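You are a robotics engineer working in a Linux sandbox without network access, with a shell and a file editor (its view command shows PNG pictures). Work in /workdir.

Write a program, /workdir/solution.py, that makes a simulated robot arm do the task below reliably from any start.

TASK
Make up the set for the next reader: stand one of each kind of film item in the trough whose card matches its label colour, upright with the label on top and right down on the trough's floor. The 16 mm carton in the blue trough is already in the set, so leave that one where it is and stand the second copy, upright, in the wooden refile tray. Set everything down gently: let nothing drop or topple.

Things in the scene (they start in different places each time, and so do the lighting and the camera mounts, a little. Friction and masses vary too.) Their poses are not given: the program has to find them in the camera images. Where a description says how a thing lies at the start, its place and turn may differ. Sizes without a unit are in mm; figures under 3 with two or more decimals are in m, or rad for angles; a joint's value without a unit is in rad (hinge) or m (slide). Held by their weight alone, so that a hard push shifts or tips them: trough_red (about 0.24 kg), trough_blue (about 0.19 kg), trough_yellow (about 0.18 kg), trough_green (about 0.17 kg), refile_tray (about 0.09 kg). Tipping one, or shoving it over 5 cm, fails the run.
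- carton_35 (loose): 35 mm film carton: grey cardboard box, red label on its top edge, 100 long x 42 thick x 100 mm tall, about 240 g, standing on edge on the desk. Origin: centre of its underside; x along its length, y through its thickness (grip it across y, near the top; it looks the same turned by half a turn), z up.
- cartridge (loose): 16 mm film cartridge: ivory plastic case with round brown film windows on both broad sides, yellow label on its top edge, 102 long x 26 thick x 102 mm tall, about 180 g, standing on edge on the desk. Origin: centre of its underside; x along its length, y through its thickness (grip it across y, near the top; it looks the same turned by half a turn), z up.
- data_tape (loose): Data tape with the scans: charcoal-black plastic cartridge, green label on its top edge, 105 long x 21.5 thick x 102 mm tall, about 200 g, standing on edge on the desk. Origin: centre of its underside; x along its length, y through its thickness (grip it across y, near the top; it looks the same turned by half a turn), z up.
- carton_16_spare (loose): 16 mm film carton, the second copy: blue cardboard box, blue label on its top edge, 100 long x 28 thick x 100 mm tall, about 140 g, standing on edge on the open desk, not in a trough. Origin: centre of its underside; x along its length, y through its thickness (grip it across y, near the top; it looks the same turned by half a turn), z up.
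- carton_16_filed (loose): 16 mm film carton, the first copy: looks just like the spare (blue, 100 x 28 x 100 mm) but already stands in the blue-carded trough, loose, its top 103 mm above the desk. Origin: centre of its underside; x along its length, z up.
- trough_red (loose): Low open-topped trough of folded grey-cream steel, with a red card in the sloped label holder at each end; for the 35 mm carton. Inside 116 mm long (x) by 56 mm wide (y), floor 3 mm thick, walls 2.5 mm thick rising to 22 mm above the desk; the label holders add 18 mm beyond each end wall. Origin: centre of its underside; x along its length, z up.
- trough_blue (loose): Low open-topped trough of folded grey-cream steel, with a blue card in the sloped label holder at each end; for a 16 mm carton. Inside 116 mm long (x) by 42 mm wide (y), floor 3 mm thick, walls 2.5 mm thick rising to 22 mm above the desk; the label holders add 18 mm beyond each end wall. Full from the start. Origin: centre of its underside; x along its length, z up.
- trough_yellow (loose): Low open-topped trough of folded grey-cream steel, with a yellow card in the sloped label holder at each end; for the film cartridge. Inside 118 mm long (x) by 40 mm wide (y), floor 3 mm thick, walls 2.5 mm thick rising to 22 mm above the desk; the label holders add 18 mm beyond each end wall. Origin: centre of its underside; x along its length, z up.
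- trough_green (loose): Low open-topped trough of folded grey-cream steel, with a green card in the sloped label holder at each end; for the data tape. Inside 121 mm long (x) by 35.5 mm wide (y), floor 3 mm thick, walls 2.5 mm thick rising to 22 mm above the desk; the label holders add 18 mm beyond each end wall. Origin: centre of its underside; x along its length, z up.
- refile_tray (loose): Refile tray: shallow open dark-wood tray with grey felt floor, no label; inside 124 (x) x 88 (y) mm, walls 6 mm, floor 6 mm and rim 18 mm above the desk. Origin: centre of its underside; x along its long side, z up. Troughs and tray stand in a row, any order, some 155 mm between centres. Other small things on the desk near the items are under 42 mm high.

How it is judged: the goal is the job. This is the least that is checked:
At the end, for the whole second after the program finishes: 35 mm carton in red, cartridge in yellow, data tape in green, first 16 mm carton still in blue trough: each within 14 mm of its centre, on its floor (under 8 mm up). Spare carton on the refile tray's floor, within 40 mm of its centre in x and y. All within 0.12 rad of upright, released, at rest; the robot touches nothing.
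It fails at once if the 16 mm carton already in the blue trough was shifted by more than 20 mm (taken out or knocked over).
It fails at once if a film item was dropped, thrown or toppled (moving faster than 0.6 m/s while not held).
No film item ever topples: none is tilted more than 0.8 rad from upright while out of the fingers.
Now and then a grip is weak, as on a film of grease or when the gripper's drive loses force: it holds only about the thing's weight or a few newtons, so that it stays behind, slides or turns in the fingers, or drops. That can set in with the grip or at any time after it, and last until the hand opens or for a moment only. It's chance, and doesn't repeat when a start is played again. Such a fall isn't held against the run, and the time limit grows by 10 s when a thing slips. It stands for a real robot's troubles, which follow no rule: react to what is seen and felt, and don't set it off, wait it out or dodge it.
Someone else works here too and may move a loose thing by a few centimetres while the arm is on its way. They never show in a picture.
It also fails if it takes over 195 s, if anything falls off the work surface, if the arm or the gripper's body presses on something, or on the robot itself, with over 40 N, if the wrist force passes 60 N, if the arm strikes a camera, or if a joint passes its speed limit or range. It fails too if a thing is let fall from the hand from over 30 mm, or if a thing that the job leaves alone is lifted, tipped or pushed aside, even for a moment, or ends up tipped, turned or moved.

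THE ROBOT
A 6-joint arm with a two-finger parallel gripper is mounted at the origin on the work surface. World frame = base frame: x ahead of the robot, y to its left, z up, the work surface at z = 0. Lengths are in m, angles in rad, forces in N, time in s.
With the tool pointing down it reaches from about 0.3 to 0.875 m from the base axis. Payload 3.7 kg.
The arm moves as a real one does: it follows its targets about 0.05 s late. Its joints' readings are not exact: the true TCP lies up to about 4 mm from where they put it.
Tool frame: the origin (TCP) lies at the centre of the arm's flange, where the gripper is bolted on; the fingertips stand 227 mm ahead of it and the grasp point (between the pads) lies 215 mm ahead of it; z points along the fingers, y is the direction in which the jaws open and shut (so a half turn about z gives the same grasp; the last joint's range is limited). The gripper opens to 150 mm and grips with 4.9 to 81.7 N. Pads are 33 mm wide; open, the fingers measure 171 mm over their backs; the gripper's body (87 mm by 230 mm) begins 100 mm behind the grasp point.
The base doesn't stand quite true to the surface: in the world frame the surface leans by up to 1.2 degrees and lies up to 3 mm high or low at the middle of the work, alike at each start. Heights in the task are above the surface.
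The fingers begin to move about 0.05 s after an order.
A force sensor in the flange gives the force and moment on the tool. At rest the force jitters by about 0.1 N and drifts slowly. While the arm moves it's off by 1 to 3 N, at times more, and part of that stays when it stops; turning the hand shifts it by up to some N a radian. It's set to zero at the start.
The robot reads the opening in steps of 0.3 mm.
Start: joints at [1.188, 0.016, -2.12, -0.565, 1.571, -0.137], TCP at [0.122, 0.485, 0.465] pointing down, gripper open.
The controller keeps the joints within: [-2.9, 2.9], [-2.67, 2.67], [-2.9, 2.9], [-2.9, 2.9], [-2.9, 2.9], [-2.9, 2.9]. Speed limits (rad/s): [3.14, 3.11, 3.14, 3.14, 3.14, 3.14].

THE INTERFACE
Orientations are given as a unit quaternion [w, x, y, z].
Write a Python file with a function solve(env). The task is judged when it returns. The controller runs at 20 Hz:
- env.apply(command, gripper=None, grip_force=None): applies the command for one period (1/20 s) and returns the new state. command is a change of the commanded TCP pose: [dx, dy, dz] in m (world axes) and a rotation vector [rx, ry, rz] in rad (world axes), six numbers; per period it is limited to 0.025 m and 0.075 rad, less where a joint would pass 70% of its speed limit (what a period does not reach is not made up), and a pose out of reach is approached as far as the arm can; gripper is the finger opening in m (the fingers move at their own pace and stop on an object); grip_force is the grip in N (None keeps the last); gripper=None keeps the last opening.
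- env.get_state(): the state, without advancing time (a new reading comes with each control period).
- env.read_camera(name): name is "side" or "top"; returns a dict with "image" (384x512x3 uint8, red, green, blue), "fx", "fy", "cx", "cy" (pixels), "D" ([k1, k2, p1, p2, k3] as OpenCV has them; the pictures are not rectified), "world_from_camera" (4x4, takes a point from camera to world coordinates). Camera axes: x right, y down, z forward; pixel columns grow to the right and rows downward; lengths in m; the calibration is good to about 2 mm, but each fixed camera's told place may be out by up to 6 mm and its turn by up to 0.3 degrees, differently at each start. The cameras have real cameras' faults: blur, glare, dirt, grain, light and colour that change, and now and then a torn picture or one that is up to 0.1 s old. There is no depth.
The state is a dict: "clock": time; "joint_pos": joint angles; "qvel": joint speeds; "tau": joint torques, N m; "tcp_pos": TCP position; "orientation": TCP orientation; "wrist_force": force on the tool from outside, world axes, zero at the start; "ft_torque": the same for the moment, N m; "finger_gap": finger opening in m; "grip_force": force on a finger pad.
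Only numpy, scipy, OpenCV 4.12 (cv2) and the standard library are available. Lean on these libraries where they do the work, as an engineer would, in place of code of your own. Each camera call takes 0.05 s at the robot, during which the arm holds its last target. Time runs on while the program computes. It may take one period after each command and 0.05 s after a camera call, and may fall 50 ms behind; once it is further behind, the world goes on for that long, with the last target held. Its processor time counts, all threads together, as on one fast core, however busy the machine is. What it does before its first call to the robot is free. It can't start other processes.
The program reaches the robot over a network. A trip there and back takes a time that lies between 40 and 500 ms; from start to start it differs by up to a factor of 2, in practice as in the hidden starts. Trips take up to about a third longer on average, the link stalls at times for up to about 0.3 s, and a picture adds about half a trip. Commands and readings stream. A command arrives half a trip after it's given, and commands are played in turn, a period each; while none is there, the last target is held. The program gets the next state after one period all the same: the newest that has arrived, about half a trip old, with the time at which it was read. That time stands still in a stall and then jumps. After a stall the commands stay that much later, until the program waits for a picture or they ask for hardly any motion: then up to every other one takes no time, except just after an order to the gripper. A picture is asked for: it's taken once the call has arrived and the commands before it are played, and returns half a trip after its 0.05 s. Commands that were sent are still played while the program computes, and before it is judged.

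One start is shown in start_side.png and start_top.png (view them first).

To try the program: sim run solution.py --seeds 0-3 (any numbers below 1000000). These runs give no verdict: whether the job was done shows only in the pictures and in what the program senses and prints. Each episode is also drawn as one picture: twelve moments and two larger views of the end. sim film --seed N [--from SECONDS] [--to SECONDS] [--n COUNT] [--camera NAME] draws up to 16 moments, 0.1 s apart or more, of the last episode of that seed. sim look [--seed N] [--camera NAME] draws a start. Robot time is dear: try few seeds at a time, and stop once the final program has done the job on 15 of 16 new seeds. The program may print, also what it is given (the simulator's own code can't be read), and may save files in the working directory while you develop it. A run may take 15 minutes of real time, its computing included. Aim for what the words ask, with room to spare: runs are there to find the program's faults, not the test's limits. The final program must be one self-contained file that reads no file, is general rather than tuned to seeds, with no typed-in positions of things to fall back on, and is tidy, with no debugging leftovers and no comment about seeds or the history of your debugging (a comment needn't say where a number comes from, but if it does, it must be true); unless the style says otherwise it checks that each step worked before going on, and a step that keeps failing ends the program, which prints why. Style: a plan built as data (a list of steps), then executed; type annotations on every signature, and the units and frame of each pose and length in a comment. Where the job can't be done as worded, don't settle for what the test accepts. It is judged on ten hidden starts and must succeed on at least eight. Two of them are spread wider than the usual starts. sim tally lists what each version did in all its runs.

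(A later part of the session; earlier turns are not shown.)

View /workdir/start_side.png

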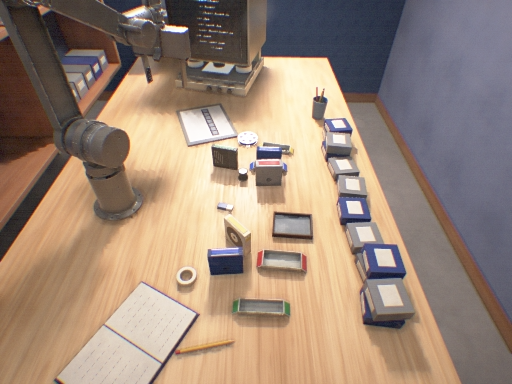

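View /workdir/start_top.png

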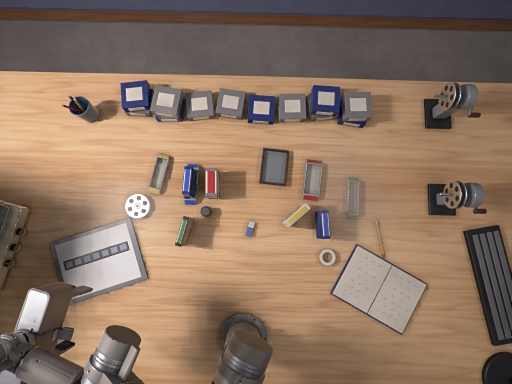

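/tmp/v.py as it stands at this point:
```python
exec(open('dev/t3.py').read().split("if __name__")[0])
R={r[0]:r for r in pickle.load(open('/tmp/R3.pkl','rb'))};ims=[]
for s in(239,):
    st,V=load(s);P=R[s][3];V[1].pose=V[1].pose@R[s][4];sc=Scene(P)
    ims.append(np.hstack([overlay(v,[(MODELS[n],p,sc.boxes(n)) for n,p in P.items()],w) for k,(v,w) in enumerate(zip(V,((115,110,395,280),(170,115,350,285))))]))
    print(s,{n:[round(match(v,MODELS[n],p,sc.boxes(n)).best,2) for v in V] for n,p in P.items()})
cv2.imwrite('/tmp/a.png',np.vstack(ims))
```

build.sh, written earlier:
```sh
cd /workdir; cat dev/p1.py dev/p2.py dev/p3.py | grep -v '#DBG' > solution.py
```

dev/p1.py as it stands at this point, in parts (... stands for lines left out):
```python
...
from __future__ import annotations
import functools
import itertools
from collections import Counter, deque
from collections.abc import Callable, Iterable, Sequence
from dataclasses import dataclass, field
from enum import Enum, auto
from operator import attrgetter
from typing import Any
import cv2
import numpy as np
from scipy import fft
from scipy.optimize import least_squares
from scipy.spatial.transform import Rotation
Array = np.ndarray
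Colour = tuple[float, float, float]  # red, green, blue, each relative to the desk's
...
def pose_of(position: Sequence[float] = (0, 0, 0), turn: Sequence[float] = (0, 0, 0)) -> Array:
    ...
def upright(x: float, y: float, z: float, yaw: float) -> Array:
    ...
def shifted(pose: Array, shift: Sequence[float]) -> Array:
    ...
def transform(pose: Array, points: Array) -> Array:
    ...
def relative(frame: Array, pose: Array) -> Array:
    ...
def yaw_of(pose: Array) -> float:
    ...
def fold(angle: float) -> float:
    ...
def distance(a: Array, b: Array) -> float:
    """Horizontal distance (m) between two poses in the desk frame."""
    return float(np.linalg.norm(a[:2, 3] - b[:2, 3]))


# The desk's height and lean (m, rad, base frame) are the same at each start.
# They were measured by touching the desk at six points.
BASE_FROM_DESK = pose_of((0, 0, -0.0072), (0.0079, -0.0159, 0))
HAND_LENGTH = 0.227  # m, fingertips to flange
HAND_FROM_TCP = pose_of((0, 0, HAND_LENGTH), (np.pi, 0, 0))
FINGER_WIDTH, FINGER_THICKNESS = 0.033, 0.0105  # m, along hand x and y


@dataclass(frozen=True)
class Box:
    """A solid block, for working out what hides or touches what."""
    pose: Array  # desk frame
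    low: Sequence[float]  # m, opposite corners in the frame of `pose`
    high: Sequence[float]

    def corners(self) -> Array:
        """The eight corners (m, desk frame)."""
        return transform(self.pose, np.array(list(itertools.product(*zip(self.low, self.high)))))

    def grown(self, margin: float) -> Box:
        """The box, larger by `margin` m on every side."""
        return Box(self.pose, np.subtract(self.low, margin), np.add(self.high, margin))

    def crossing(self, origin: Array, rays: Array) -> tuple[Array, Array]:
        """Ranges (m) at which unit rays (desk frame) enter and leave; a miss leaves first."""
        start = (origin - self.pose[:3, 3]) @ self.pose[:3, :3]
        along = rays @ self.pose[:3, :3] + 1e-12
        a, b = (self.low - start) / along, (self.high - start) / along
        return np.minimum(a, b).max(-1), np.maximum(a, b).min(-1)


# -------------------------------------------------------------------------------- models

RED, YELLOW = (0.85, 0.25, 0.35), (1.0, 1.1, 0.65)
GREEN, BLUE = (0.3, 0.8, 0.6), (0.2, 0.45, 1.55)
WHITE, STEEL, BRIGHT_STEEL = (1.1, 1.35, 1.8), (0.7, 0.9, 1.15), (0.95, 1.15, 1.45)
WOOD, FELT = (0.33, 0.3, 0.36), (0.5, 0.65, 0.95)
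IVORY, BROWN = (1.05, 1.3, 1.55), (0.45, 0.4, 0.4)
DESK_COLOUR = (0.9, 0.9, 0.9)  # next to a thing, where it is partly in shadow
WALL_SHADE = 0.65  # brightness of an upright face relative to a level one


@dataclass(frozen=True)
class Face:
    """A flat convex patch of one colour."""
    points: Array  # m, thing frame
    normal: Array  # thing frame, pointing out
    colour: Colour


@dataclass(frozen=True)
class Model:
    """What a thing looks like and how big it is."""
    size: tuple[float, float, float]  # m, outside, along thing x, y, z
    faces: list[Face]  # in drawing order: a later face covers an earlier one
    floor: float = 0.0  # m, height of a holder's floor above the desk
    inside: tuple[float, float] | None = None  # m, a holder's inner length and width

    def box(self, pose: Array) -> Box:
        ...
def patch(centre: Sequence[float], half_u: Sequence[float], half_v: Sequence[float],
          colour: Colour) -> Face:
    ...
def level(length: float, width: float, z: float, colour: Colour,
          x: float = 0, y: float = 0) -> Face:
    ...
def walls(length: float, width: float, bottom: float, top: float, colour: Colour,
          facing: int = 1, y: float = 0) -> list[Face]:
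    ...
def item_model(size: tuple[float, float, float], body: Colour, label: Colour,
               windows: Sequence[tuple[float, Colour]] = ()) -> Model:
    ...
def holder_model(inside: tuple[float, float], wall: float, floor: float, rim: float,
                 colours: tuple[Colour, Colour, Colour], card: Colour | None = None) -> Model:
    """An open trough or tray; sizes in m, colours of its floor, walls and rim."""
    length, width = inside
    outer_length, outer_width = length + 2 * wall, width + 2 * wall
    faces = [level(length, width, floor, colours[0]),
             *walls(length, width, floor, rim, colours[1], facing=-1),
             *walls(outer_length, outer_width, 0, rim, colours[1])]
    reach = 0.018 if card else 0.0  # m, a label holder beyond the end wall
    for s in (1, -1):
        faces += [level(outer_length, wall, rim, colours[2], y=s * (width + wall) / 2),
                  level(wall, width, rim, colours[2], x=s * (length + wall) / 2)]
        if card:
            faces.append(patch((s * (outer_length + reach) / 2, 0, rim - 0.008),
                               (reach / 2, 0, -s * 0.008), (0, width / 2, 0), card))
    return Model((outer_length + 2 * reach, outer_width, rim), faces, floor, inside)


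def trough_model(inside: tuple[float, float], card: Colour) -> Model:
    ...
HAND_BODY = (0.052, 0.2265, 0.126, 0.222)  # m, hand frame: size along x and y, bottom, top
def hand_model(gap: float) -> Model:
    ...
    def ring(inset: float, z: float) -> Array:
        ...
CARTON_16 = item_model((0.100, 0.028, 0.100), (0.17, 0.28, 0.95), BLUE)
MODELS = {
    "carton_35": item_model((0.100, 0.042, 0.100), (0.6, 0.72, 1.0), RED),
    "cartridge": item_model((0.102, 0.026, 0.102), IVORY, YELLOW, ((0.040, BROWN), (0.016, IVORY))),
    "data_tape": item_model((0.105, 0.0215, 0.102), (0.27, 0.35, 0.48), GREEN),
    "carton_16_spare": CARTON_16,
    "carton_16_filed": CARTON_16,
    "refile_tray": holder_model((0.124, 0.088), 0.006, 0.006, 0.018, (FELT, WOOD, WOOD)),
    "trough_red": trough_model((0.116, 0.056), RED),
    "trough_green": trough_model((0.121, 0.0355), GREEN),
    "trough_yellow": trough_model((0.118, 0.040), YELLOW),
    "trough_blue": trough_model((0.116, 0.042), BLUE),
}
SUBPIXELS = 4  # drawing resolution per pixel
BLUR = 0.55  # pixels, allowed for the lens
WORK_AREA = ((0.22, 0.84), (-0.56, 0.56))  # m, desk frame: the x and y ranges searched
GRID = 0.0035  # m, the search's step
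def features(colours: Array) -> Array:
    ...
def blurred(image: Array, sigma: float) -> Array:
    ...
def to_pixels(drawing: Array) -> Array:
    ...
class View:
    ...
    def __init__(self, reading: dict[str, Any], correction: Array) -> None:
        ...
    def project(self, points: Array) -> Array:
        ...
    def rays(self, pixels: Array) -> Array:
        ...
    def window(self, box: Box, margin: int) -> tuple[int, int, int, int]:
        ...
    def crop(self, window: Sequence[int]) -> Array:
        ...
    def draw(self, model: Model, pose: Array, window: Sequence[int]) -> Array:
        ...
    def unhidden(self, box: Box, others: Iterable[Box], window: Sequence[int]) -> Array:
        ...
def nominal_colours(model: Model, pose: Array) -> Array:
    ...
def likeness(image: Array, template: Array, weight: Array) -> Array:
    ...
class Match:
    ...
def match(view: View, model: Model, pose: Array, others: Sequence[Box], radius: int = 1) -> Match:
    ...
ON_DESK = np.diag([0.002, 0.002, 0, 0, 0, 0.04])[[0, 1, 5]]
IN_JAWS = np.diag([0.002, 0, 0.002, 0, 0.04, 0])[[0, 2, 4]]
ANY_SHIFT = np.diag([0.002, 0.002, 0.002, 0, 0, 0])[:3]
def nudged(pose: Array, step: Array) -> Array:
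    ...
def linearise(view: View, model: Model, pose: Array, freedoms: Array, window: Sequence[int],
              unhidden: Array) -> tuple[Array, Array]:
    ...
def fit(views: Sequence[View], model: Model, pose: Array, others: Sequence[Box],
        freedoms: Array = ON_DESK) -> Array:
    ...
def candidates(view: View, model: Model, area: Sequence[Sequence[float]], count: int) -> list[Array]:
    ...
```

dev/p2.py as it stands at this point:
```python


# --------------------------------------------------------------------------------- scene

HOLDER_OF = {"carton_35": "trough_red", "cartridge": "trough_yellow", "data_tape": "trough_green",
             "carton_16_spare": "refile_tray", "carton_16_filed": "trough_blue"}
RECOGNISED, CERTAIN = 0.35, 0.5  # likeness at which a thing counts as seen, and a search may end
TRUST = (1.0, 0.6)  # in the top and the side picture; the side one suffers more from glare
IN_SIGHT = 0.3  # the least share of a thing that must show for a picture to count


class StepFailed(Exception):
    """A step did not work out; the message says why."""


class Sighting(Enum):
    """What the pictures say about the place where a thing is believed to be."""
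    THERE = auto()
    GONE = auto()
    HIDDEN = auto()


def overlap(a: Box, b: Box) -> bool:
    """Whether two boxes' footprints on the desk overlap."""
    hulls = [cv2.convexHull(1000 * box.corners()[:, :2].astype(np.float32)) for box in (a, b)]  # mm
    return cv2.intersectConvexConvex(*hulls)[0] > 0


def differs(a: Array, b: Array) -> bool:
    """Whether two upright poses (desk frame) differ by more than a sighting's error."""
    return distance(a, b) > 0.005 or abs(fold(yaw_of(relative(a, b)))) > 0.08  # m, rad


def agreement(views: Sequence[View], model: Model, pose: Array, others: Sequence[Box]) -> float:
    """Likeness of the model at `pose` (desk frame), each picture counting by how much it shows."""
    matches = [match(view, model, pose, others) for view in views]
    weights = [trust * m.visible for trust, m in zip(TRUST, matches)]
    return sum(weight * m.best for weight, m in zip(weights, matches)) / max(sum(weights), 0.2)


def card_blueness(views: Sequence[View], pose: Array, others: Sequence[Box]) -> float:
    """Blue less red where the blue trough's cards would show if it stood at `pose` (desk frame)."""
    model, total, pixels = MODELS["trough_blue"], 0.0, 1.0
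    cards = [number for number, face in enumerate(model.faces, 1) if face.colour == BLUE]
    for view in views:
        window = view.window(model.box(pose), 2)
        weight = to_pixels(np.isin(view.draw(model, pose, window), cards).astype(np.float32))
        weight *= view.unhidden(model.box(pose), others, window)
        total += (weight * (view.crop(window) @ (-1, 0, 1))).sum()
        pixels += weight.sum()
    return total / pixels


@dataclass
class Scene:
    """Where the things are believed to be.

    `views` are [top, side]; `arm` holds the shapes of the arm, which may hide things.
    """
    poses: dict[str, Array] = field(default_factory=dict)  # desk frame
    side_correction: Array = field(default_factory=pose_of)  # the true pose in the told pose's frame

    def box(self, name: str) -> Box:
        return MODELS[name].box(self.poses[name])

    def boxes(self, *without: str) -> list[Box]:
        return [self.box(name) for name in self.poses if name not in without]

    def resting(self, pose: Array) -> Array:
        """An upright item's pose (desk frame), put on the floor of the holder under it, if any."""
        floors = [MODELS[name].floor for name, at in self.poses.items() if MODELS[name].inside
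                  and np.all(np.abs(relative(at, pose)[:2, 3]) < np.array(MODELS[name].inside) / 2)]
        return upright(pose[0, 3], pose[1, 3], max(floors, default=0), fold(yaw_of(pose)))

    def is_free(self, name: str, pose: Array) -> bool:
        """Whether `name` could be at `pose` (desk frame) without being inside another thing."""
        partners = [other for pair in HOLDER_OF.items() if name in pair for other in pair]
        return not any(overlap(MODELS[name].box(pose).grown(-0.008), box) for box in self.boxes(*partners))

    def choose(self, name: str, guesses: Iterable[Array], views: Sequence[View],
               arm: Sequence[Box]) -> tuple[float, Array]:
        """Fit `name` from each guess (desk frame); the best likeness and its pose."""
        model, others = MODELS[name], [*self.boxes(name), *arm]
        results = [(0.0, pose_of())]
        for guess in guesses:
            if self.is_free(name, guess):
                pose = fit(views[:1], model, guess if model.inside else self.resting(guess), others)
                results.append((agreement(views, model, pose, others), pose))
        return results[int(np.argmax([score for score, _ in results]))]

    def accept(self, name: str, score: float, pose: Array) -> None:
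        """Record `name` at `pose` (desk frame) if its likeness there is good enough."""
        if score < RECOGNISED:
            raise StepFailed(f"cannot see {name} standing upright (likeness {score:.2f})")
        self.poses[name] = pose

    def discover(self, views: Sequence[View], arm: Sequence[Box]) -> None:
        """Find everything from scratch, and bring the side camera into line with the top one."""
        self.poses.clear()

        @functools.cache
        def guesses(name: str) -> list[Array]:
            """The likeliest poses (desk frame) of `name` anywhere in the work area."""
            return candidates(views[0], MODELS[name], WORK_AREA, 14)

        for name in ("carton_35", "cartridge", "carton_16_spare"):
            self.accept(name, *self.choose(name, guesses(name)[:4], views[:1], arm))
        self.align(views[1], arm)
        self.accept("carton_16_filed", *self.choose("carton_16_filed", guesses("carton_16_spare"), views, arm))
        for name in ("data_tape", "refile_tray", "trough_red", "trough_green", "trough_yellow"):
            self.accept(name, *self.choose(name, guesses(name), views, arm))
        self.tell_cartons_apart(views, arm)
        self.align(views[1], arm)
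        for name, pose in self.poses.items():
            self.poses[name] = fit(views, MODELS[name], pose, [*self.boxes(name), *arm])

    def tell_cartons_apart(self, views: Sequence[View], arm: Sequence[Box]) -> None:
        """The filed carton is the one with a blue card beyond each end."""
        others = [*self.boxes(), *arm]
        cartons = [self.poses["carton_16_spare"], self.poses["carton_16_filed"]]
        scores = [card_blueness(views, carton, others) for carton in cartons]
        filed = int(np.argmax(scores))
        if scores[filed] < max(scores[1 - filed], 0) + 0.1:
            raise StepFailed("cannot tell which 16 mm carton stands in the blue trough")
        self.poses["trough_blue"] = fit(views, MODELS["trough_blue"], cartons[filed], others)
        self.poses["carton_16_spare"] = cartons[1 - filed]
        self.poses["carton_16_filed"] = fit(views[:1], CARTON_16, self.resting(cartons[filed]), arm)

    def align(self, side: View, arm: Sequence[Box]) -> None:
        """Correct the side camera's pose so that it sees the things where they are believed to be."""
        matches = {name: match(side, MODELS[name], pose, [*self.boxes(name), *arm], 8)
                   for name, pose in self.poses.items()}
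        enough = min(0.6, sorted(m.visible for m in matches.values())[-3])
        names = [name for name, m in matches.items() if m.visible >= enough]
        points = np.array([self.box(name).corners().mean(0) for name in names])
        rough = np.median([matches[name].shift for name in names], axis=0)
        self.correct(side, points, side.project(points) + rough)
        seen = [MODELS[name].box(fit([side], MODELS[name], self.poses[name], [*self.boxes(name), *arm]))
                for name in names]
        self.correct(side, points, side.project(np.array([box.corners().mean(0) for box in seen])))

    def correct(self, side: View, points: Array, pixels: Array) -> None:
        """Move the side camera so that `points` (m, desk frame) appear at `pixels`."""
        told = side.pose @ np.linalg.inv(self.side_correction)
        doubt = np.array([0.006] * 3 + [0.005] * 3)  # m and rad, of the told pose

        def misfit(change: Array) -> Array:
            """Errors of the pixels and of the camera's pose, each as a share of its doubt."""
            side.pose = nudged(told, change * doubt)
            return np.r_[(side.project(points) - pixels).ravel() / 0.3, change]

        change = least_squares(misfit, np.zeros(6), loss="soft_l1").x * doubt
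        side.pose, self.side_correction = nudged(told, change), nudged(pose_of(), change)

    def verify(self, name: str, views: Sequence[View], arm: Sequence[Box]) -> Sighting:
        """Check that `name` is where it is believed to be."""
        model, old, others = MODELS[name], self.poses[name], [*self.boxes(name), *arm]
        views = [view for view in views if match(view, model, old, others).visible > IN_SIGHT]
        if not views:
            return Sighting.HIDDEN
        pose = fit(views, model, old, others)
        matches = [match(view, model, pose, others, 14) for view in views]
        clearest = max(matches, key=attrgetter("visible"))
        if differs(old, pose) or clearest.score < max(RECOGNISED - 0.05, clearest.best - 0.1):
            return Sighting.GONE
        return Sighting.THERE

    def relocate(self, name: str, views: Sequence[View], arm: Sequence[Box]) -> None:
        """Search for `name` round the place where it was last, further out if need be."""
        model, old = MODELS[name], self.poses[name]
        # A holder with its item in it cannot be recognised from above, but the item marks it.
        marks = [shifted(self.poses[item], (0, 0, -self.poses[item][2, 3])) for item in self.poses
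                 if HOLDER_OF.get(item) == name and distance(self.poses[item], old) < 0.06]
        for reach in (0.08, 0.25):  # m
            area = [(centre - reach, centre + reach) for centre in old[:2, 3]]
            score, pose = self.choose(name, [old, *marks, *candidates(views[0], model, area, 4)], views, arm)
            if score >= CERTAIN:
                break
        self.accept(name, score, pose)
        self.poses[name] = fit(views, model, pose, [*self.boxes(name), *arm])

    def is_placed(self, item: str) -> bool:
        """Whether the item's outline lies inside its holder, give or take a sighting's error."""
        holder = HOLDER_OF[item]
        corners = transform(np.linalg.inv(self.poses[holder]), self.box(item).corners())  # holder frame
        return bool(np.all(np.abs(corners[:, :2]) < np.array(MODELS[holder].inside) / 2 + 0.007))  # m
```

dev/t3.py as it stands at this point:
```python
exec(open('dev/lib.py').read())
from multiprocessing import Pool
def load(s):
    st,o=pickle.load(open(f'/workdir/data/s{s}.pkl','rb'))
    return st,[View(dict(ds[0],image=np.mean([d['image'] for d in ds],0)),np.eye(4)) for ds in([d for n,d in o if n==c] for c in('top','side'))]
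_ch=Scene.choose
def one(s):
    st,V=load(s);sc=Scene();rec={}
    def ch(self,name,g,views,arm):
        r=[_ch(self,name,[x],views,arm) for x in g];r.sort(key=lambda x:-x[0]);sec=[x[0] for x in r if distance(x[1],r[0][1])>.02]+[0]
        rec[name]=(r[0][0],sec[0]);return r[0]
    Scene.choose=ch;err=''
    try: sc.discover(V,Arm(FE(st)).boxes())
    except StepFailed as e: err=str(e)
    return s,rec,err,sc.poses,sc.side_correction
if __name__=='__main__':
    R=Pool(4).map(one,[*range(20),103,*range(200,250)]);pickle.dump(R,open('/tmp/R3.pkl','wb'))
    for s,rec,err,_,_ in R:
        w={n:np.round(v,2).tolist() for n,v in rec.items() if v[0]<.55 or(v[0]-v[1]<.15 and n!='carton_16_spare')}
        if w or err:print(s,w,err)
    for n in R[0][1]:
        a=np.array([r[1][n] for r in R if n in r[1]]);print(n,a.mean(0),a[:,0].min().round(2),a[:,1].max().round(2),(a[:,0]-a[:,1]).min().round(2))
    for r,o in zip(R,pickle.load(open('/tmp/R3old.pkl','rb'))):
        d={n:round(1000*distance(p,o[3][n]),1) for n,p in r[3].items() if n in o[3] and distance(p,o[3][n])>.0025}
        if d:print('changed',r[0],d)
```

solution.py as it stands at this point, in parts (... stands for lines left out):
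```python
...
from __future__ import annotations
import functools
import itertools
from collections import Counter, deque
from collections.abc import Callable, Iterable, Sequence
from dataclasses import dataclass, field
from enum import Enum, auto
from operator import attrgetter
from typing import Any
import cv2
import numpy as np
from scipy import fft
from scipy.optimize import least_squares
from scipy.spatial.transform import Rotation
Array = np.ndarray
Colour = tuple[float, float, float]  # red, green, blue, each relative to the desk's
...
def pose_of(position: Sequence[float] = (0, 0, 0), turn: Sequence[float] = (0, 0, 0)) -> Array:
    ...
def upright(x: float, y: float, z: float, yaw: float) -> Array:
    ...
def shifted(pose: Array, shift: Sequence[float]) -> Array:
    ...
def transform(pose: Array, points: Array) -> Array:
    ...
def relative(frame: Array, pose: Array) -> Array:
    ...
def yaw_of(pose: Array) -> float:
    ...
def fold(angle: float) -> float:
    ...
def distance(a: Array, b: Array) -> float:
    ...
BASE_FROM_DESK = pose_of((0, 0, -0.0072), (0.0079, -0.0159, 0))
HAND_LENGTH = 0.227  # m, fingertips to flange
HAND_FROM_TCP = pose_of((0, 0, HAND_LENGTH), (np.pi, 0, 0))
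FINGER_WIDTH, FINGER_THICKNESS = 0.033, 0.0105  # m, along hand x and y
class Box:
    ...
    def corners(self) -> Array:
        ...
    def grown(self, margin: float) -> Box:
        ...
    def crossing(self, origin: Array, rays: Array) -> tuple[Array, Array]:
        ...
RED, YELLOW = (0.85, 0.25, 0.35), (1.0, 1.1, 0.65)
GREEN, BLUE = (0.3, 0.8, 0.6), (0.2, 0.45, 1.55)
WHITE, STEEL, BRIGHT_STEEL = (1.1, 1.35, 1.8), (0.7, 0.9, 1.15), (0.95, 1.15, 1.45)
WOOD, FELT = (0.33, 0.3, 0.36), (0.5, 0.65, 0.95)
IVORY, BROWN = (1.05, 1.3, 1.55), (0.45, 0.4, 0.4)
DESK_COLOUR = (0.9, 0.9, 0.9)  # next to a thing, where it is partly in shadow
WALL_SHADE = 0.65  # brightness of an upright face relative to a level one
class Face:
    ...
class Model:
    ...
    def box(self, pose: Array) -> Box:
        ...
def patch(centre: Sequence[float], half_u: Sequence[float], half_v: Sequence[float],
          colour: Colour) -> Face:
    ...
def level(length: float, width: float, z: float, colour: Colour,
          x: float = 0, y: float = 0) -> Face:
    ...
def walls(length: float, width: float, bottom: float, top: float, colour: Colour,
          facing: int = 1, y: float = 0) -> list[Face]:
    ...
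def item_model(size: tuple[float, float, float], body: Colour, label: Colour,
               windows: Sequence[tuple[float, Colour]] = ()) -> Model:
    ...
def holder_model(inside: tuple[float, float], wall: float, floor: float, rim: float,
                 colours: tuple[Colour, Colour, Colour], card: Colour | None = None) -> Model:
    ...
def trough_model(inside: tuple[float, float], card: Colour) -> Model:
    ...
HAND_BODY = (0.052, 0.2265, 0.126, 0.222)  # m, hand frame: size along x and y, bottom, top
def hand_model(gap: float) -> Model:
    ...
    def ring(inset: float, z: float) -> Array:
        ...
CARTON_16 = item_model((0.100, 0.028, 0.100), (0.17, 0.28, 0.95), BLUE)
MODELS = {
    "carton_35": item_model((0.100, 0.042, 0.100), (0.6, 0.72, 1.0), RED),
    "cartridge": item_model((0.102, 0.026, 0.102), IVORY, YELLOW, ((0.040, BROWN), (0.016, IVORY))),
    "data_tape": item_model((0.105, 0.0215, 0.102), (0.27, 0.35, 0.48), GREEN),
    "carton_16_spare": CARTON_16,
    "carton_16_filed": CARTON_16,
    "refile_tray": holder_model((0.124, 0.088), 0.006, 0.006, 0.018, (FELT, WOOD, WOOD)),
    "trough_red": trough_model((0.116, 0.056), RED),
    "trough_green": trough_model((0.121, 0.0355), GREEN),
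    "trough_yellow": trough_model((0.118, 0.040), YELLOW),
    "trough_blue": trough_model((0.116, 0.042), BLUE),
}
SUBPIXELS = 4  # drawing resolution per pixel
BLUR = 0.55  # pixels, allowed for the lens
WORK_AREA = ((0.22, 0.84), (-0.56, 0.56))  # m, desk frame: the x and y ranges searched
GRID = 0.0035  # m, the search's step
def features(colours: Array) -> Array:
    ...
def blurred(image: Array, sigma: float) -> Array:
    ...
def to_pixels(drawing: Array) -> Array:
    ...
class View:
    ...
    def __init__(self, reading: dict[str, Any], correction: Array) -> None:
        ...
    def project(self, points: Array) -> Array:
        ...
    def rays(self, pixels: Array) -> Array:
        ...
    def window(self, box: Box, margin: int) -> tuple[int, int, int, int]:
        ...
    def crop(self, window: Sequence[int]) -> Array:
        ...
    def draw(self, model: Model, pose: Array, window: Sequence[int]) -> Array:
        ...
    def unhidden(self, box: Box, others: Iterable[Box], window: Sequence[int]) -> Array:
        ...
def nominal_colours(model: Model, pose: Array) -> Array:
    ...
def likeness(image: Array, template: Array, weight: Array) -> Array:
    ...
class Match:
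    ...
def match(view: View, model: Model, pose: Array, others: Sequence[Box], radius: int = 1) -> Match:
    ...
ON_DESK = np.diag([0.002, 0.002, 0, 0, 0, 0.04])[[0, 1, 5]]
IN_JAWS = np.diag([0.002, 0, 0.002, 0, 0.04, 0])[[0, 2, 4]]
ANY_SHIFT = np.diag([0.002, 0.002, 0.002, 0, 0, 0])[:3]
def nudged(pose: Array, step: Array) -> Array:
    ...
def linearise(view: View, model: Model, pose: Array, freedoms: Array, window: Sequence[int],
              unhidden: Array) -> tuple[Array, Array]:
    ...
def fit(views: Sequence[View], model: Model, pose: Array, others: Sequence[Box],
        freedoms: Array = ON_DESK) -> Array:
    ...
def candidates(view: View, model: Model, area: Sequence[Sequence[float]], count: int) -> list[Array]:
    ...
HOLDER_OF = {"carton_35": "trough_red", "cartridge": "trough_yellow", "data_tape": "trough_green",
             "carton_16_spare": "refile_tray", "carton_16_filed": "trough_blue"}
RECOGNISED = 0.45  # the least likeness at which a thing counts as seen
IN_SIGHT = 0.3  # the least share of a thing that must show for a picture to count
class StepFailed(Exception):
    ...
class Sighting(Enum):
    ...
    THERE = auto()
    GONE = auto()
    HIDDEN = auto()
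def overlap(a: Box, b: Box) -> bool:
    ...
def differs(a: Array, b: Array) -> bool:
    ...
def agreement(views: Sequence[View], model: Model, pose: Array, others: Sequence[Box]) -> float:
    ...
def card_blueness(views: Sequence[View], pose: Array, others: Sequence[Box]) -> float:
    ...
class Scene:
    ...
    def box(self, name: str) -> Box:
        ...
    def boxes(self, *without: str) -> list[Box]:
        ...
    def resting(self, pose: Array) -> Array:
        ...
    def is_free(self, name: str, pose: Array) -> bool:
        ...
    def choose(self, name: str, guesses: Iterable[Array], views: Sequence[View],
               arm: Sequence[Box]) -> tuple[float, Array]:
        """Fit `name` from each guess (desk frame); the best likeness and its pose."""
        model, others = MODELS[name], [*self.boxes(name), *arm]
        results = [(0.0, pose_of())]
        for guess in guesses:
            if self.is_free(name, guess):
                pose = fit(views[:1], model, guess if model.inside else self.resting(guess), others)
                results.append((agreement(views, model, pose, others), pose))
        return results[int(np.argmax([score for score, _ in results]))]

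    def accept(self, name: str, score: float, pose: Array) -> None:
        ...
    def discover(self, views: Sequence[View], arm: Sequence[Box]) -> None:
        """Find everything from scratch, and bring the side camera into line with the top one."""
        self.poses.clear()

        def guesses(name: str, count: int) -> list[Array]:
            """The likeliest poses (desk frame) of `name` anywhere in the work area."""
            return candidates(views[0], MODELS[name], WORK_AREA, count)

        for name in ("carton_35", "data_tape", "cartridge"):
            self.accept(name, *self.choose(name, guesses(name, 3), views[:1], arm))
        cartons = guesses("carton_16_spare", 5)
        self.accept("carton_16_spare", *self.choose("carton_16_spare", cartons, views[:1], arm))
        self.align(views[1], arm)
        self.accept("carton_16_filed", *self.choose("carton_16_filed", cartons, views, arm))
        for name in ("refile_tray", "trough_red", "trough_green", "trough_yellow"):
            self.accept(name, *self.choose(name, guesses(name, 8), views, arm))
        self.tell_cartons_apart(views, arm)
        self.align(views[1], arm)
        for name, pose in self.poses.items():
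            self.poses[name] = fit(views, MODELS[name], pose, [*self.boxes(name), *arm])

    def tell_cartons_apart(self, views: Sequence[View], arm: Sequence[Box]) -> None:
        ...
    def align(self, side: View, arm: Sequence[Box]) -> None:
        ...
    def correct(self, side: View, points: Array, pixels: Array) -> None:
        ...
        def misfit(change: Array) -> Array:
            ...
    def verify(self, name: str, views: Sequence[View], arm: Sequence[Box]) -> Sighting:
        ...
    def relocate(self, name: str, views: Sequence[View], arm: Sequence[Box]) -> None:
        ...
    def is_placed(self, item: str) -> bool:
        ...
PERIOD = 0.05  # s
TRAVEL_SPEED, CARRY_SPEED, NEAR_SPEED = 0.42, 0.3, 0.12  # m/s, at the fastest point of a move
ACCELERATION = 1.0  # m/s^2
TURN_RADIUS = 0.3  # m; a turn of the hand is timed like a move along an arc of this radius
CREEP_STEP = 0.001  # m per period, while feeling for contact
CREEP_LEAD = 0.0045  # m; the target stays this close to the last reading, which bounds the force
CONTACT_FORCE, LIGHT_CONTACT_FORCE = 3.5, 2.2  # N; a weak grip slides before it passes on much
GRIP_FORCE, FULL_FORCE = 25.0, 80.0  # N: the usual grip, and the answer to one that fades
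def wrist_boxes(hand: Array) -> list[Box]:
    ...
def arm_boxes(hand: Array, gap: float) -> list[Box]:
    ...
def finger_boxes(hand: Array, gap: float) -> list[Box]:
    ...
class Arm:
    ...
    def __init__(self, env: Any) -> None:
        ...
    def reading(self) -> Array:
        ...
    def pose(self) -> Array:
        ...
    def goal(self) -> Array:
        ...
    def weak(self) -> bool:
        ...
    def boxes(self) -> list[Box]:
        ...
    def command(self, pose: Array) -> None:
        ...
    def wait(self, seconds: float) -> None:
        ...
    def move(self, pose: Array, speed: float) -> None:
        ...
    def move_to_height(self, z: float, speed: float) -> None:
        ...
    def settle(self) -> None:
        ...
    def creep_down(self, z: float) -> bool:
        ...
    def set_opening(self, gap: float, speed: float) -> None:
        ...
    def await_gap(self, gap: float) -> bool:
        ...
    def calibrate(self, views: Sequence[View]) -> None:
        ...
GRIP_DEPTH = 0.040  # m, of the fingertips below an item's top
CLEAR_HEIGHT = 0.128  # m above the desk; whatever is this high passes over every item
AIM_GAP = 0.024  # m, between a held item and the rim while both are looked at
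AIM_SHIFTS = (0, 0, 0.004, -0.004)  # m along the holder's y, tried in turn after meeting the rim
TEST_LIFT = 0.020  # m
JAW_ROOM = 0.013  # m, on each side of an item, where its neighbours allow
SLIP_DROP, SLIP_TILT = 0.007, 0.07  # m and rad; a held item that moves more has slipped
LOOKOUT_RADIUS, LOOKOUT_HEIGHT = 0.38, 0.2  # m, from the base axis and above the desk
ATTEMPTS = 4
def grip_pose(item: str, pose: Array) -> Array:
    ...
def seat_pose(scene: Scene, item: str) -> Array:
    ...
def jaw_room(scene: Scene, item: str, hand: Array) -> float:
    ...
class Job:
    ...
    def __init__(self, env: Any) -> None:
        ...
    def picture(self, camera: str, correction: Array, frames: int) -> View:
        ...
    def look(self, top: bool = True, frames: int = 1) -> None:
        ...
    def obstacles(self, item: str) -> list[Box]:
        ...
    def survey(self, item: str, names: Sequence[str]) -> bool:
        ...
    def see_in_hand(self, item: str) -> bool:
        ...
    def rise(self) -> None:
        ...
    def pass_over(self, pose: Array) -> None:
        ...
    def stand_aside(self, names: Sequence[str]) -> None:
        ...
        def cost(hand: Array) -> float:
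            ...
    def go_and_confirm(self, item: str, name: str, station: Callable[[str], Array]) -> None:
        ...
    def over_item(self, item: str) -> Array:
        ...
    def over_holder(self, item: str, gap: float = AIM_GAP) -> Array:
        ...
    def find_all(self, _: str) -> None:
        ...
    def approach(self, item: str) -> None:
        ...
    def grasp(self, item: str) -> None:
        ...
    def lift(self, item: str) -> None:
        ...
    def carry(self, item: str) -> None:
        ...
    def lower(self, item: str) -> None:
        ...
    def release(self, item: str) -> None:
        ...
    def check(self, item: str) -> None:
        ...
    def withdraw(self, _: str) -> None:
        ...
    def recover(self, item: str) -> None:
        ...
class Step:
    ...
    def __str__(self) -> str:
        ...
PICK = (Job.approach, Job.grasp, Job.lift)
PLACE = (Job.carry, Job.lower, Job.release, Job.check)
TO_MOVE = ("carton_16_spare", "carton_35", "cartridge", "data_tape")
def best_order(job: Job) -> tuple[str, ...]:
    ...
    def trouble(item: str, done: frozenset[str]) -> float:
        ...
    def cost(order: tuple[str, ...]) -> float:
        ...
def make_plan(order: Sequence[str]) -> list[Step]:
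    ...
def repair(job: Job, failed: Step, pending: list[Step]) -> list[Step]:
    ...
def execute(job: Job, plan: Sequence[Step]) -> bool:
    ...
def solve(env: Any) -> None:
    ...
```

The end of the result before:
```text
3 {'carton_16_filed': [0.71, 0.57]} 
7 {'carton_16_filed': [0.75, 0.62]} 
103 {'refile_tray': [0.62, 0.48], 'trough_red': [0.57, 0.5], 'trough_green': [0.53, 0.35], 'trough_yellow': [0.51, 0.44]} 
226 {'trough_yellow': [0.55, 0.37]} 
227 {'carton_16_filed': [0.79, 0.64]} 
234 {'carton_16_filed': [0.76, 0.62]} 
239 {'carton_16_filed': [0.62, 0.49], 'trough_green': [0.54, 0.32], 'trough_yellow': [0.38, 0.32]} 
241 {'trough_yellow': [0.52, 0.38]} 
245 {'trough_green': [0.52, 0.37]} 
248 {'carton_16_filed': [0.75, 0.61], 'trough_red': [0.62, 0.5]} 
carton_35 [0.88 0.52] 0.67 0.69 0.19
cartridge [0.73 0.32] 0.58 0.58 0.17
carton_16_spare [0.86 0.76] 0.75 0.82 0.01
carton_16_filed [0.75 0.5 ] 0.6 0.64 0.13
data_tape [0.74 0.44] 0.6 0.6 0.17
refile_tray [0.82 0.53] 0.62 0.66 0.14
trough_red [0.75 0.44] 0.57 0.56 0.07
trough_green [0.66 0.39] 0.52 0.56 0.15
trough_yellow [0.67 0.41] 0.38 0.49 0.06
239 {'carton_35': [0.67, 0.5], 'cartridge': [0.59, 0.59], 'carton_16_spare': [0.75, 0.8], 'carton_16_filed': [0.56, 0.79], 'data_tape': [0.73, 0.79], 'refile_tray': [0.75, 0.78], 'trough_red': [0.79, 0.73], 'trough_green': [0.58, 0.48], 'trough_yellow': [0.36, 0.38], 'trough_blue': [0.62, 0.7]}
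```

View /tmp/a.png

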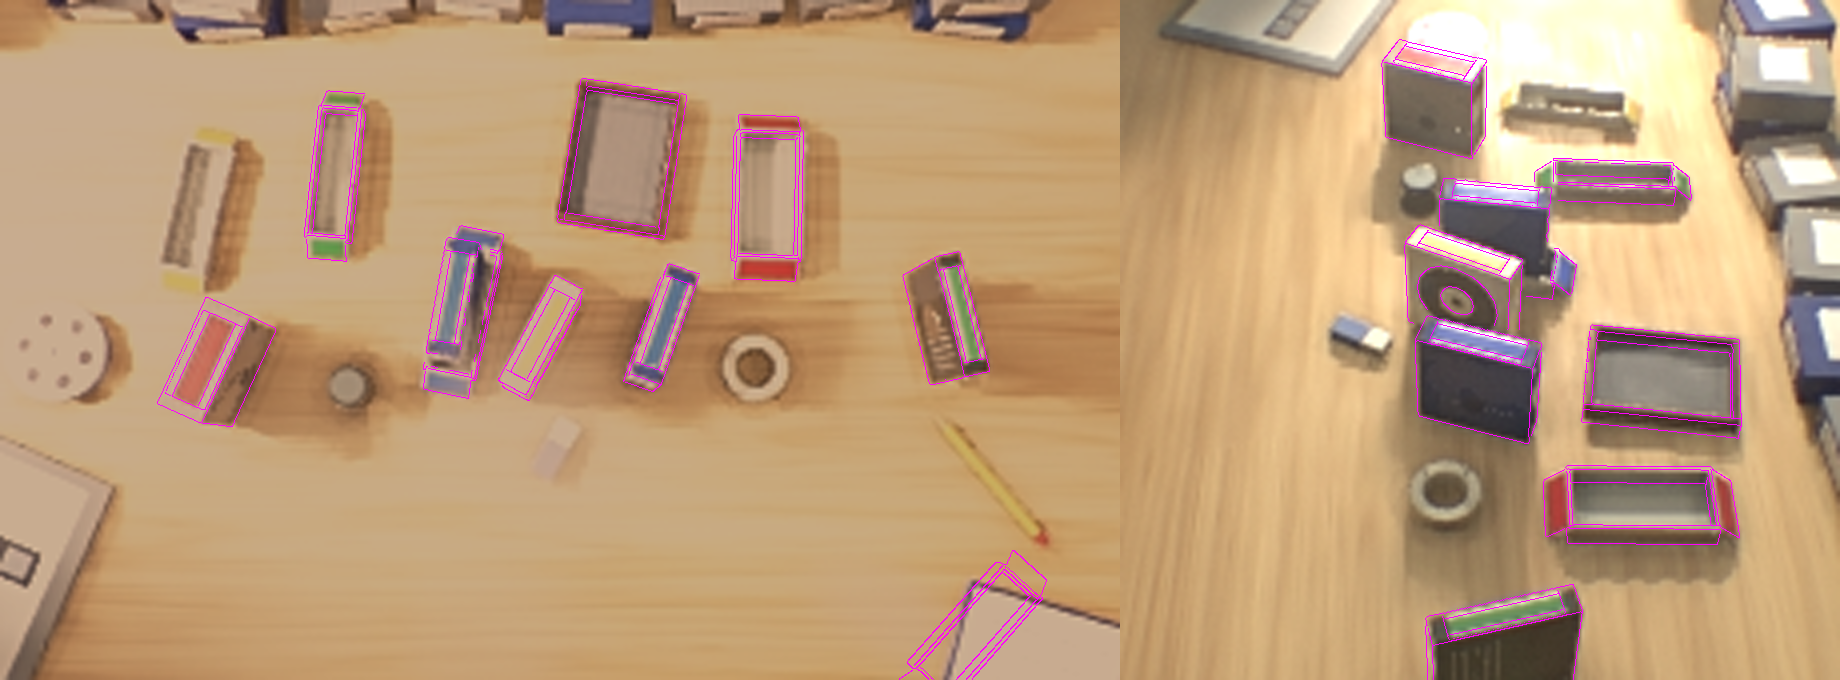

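```bash
cd /workdir; python3 - <<'E'
s=open('dev/p1.py').read()
s=s.replace('''  # m, a holder's inner length and width
''','''  # m, a holder's inner length and width
    card: Colour | None = None  # of a trough's cards
''')
s=s.replace("faces, floor, inside)","faces, floor, inside, card)")
open('dev/p1.py','w').write(s)
s=open('dev/p2.py').read()
a=s.index('def card_blueness');b=s.index('@dataclass\nclass Scene')
s=s[:a]+'''def hue(colour: Array) -> Array:
    """A colour's departure from grey, whatever its brightness."""
    return colour / max(colour.mean(), 1e-3) - 1


def card_evidence(views: Sequence[View], model: Model, pose: Array, others: Sequence[Box]) -> float:
    """How much of their colour a trough's cards show at `pose` (desk frame): 0 none, 1 all.

    The poorer card counts, each in the picture that shows it best; a hidden one is passed over.
    """
    wanted = hue(np.array(model.card))
    shown: dict[int, list[float]] = {}
    for view in views:
        window = view.window(model.box(pose), 6)
        image, labels = view.crop(window), view.draw(model, pose, window)
        unhidden = view.unhidden(model.box(pose), others, window)
        desk = hue(np.median(image[to_pixels((labels > 0).astype(np.float32)) < 0.1], axis=0))
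        for number, face in enumerate(model.faces, 1):
            if face.colour == model.card:
                weight = to_pixels((labels == number).astype(np.float32)) ** 2 * unhidden
                if weight.sum() > 4:  # pixels
                    seen = hue(np.tensordot(weight, image, 2) / weight.sum()) - desk
                    shown.setdefault(number, []).append(float(seen @ wanted / (wanted @ wanted)))
    return min((max(values) for values in shown.values()), default=0.0)


'''+s[b:]
s=s.replace("card_blueness(views, carton, others)",'card_evidence(views, MODELS["trough_blue"], carton, others)')
open('dev/p2.py','w').write(s)
E
cat > /tmp/c.py <<'E'
exec(open('dev/t3.py').read().split("if __name__")[0])
R={r[0]:r for r in pickle.load(open('/tmp/R3.pkl','rb'))}
def f(s):
    st,V=load(s);P=R[s][3];V[1].pose=V[1].pose@R[s][4];out={}
    for n in('trough_red','trough_green','trough_yellow'):
        keep=list(P)[:list(P).index(n)];sc=Scene({k:P[k] for k in keep});m=MODELS[n];o=sc.boxes();rows=[]
        c=[(i,g) for i,g in enumerate(candidates(V[0],m,WORK_AREA,40)) if sc.is_free(n,g)][:12]
        for i,g in c:
            p=fit(V[:1],m,g,o);rows.append((distance(p,P[n])<.01,i,agreement(V,m,p,o),card_evidence(V,m,p,o),*p[:2,3]))
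        out[n]=np.array(rows)
    o=Scene(P).boxes('trough_blue');out['b']=[card_evidence(V,MODELS['trough_blue'],P[k],o) for k in('carton_16_filed','carton_16_spare')]
    return out
O=Pool(4).map(f,list(R));S=list(R)
for n in('trough_red','trough_green','trough_yellow'):
    T=np.array([o[n][o[n][:,0]==1][0] for s,o in zip(S,O) if not(s==239 and 'yel' in n)]);F=np.vstack([o[n][o[n][:,0]==0] for s,o in zip(S,O) if s!=239])
    print(n,'rank',T[:,1].max(),'true card',np.percentile(T[:,3],[0,5,50]),'false',np.percentile(F[:,3],[50,95,99,100]))
print(O[S.index(239)]['trough_yellow']);b=np.array([o['b'] for o in O]);print(b.min(0),b.max(0))
E
OMP_NUM_THREADS=1 python3 /tmp/c.py
```

```text
trough_red rank 0.0 true card [0.18 0.21 0.33] false [-0.    0.09  0.16  0.57]
trough_green rank 0.0 true card [0.23 0.28 0.44] false [0.01 0.14 0.19 0.64]
trough_yellow rank 3.0 true card [0.1  0.22 0.39] false [-0.02  0.12  0.3   0.47]
[[ 0.    4.    0.32  0.15  0.82 -0.05]
 [ 1.    5.    0.38  0.18  0.24 -0.39]
 [ 0.    6.    0.26  0.07  0.37 -0.09]
 [ 0.    9.    0.26  0.04  0.38 -0.06]
 [ 0.   10.    0.3   0.12  0.4  -0.48]
 [ 0.   11.    0.32 -0.03  0.55  0.23]
 [ 0.   12.    0.22  0.28  0.75  0.24]
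 [ 0.   14.    0.24  0.05  0.37 -0.13]
 [ 0.   15.    0.2   0.03  0.34  0.2 ]
 [ 0.   16.    0.19  0.03  0.74  0.47]
 [ 0.   17.    0.28  0.18  0.59  0.25]
 [ 0.   19.    0.21  0.03  0.34  0.17]]
[ 0.17 -0.09] [0.59 0.04]
```

```bash
cd /workdir; python3 - <<'E'
s=open('dev/p2.py').read()
s=s.replace("max(scores[1 - filed], 0) + 0.1","max(scores[1 - filed], 0) + 0.06")
a=s.index('    def choose(');b=s.index('    def accept(')
s=s[:a]+'''    def choose(self, name: str, guesses: Iterable[Array], views: Sequence[View],
               arm: Sequence[Box]) -> tuple[float, Array]:
        """Fit `name` from each guess (desk frame); the best likeness and its pose.

        A trough's likeness gains if its cards show their colour, and loses if they do not.
        """
        model, others = MODELS[name], [*self.boxes(name), *arm]
        results = [(0.0, pose_of())]
        for guess in guesses:
            if self.is_free(name, guess):
                pose = fit(views, model, guess if model.inside else self.resting(guess), others)
                score = agreement(views, model, pose, others)
                if model.card:
                    score += 0.5 * (np.clip(card_evidence(views, model, pose, others), 0, 0.35) - 0.2)
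                results.append((score, pose))
        return results[int(np.argmax([score for score, _ in results]))]

'''+s[b:]
s=s.replace('''            self.accept(name, *self.choose(name, guesses(name), views, arm))
''','''            # A holder is so low that its look from above also serves to find it from the side.
            from_side = candidates(views[1], MODELS[name], WORK_AREA, 10) if MODELS[name].inside else []
            self.accept(name, *self.choose(name, guesses(name)[:10] + from_side, views, arm))
''')
s=s.replace('''        self.accept(name, score, pose)
        self.poses[name] = fit(views, model, pose, [*self.boxes(name), *arm])
''','''        self.accept(name, score, pose)
''')
open('dev/p2.py','w').write(s)
E
time OMP_NUM_THREADS=1 python3 dev/t3.py;  python3 /tmp/v.py
```

View /tmp/a.png

```text
3 {'carton_16_filed': [0.71, 0.57]} 
7 {'carton_16_filed': [0.75, 0.64]} 
103 {'refile_tray': [0.63, 0.49]} 
231 {'carton_16_filed': [0.71, 0.59]} 
234 {'carton_16_filed': [0.75, 0.62]} 
239 {'carton_16_filed': [0.61, 0.49], 'trough_yellow': [0.34, 0.31]} cannot see trough_yellow standing upright (likeness 0.34)
carton_35 [0.88 0.52] 0.67 0.69 0.19
cartridge [0.73 0.32] 0.58 0.58 0.17
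carton_16_spare [0.86 0.76] 0.75 0.82 0.01
carton_16_filed [0.75 0.51] 0.6 0.64 0.12
data_tape [0.74 0.41] 0.59 0.61 0.17
refile_tray [0.82 0.52] 0.63 0.66 0.13
trough_red [0.81 0.36] 0.64 0.55 0.25
trough_green [0.73 0.31] 0.56 0.47 0.26
trough_yellow [0.74 0.33] 0.34 0.52 0.03
changed 1 {'trough_green': 2.8}
changed 5 {'refile_tray': 3.3, 'trough_red': 2.5}
changed 13 {'refile_tray': 5.0}
changed 14 {'trough_red': 4.8}
changed 15 {'trough_red': 4.5}
changed 16 {'trough_green': 4.0, 'trough_yellow': 2.5}
changed 201 {'trough_red': 3.6}
changed 205 {'trough_blue': 2.6}
changed 206 {'trough_red': 4.1, 'trough_green': 3.1}
changed 211 {'refile_tray': 4.1, 'trough_red': 3.4}
changed 217 {'trough_red': 2.9}
changed 220 {'refile_tray': 3.1}
changed 229 {'refile_tray': 5.6}
changed 231 {'trough_red': 3.1}
changed 235 {'trough_yellow': 2.8}
changed 241 {'refile_tray': 3.1}
239 {'carton_35': [0.67, 0.51], 'cartridge': [0.58, 0.59], 'carton_16_spare': [0.75, 0.8], 'carton_16_filed': [0.56, 0.74], 'data_tape': [0.71, 0.79], 'refile_tray': [0.74, 0.78], 'trough_red': [0.8, 0.73], 'trough_green': [0.58, 0.48]}

real	1m41.321s
user	5m50.908s
sys	0m7.681s
```

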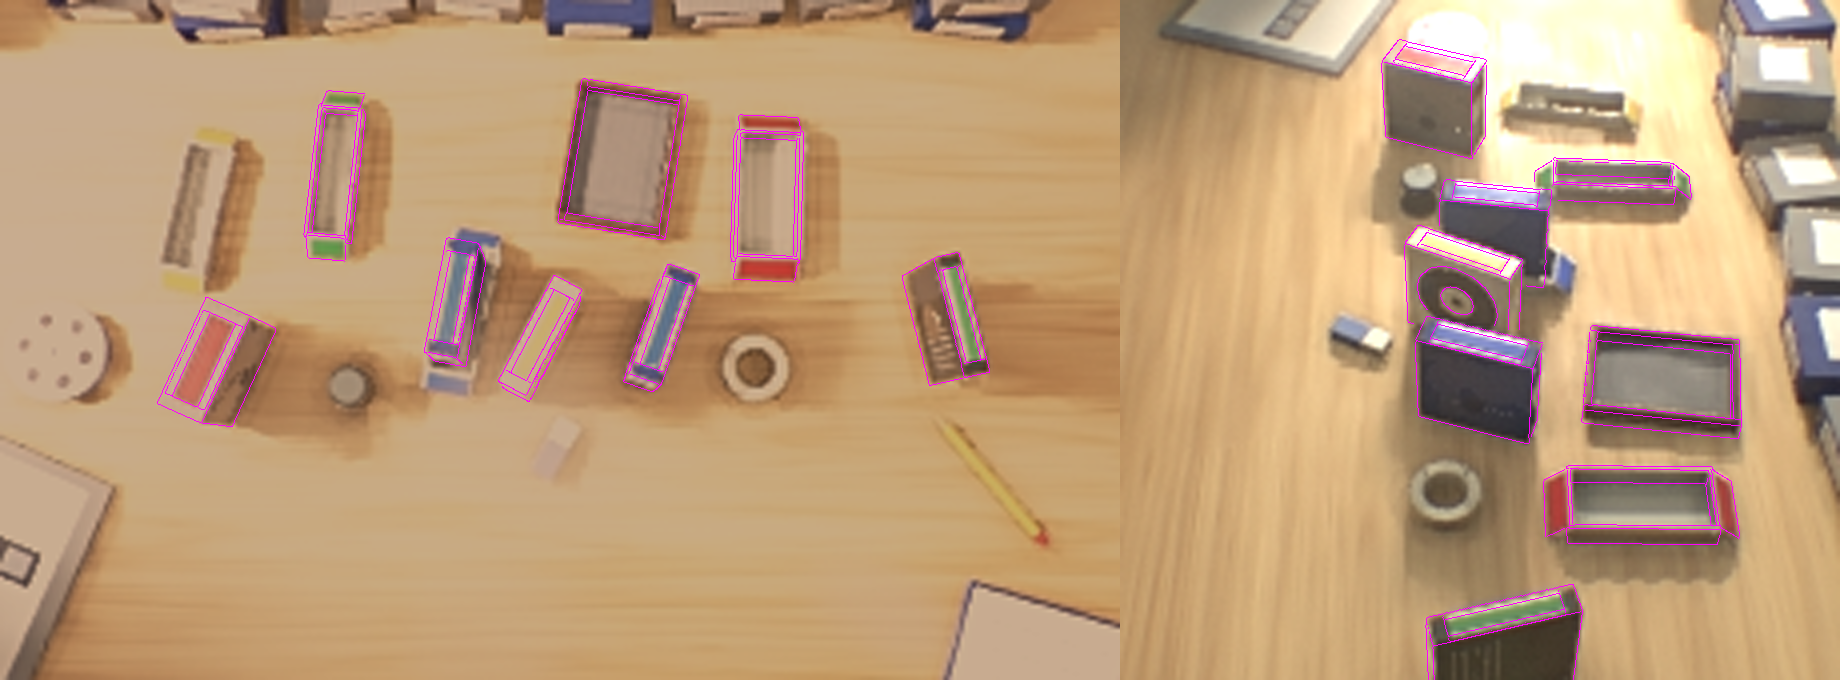

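```bash
cd /workdir; python3 - <<'E'
s=open('dev/p2.py').read()
s=s.replace("pose = fit(views, model, guess if","pose = fit(views[:1], model, guess if")
a=s.index('            # A holder is so low');b=s.index('        self.tell_cartons_apart(')
s=s[:a]+"            self.accept(name, *self.choose(name, guesses(name), views, arm))\n"+s[b:]
s=s.replace('''                break
        self.accept(name, score, pose)
''','''                break
        self.accept(name, score, pose)
        self.poses[name] = fit(views, model, pose, [*self.boxes(name), *arm])
''')
open('dev/p2.py','w').write(s)
E
time OMP_NUM_THREADS=1 python3 dev/t3.py; python3 - <<'E'
import pickle
R={r[0]:r for r in pickle.load(open('/tmp/R3.pkl','rb'))};print(R[239][3].get('trough_yellow'))
E
bash dev/build.sh; sed -n '/^class Scene/,/    def tell_cartons/p' solution.py
```

```text
3 {'carton_16_filed': [0.71, 0.57]} 
7 {'carton_16_filed': [0.75, 0.62]} 
103 {'refile_tray': [0.62, 0.48], 'trough_green': [0.55, 0.27]} 
227 {'carton_16_filed': [0.79, 0.64]} 
234 {'carton_16_filed': [0.76, 0.62]} 
239 {'carton_16_filed': [0.62, 0.49], 'trough_yellow': [0.37, 0.3]} 
248 {'carton_16_filed': [0.75, 0.61]} 
carton_35 [0.88 0.52] 0.67 0.69 0.19
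cartridge [0.73 0.32] 0.58 0.58 0.17
carton_16_spare [0.86 0.76] 0.75 0.82 0.01
carton_16_filed [0.75 0.5 ] 0.6 0.64 0.13
data_tape [0.74 0.44] 0.6 0.6 0.17
refile_tray [0.82 0.53] 0.62 0.66 0.14
trough_red [0.81 0.36] 0.64 0.63 0.24
trough_green [0.73 0.31] 0.55 0.47 0.27
trough_yellow [0.73 0.33] 0.37 0.51 0.07
[[ 0.73036368  0.68305849  0.          0.24365648]
 [-0.68305849  0.73036368  0.         -0.38672947]
 [ 0.          0.          1.          0.        ]
 [ 0.          0.          0.          1.        ]]
class Scene:
    """Where the things are believed to be.

    `views` are [top, side]; `arm` holds the shapes of the arm, which may hide things.
    """
    poses: dict[str, Array] = field(default_factory=dict)  # desk frame
    side_correction: Array = field(default_factory=pose_of)  # the true pose in the told pose's frame

    def box(self, name: str) -> Box:
        return MODELS[name].box(self.poses[name])

    def boxes(self, *without: str) -> list[Box]:
        return [self.box(name) for name in self.poses if name not in without]

    def resting(self, pose: Array) -> Array:
        """An upright item's pose (desk frame), put on the floor of the holder under it, if any."""
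        floors = [MODELS[name].floor for name, at in self.poses.items() if MODELS[name].inside
                  and np.all(np.abs(relative(at, pose)[:2, 3]) < np.array(MODELS[name].inside) / 2)]
        return upright(pose[0, 3], pose[1, 3], max(floors, default=0), fold(yaw_of(pose)))

    def is_free(self, name: str, pose: Array) -> bool:
        """Whether `name` could be at `pose` (desk frame) without being inside another thing."""
        partners = [other for pair in HOLDER_OF.items() if name in pair for other in pair]
        return not any(overlap(MODELS[name].box(pose).grown(-0.008), box) for box in self.boxes(*partners))

    def choose(self, name: str, guesses: Iterable[Array], views: Sequence[View],
               arm: Sequence[Box]) -> tuple[float, Array]:
        """Fit `name` from each guess (desk frame); the best likeness and its pose.

        A trough's likeness gains if its cards show their colour, and loses if they do not.
        """
        model, others = MODELS[name], [*self.boxes(name), *arm]
        results = [(0.0, pose_of())]
        for guess in guesses:
            if self.is_free(name, guess):
                pose = fit(views[:1], model, guess if model.inside else self.resting(guess), others)
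                score = agreement(views, model, pose, others)
                if model.card:
                    score += 0.5 * (np.clip(card_evidence(views, model, pose, others), 0, 0.35) - 0.2)
                results.append((score, pose))
        return results[int(np.argmax([score for score, _ in results]))]

    def accept(self, name: str, score: float, pose: Array) -> None:
        """Record `name` at `pose` (desk frame) if its likeness there is good enough."""
        if score < RECOGNISED:
            raise StepFailed(f"cannot see {name} standing upright (likeness {score:.2f})")
        self.poses[name] = pose

    def discover(self, views: Sequence[View], arm: Sequence[Box]) -> None:
        """Find everything from scratch, and bring the side camera into line with the top one."""
        self.poses.clear()

        @functools.cache
        def guesses(name: str) -> list[Array]:
            """The likeliest poses (desk frame) of `name` anywhere in the work area."""
            return candidates(views[0], MODELS[name], WORK_AREA, 14)

        for name in ("carton_35", "cartridge", "carton_16_spare"):
            self.accept(name, *self.choose(name, guesses(name)[:4], views[:1], arm))
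        self.align(views[1], arm)
        self.accept("carton_16_filed", *self.choose("carton_16_filed", guesses("carton_16_spare"), views, arm))
        for name in ("data_tape", "refile_tray", "trough_red", "trough_green", "trough_yellow"):
            self.accept(name, *self.choose(name, guesses(name), views, arm))
        self.tell_cartons_apart(views, arm)
        self.align(views[1], arm)
        for name, pose in self.poses.items():
            self.poses[name] = fit(views, MODELS[name], pose, [*self.boxes(name), *arm])

    def tell_cartons_apart(self, views: Sequence[View], arm: Sequence[Box]) -> None:

real	0m46.864s
user	2m45.794s
sys	0m3.579s
```

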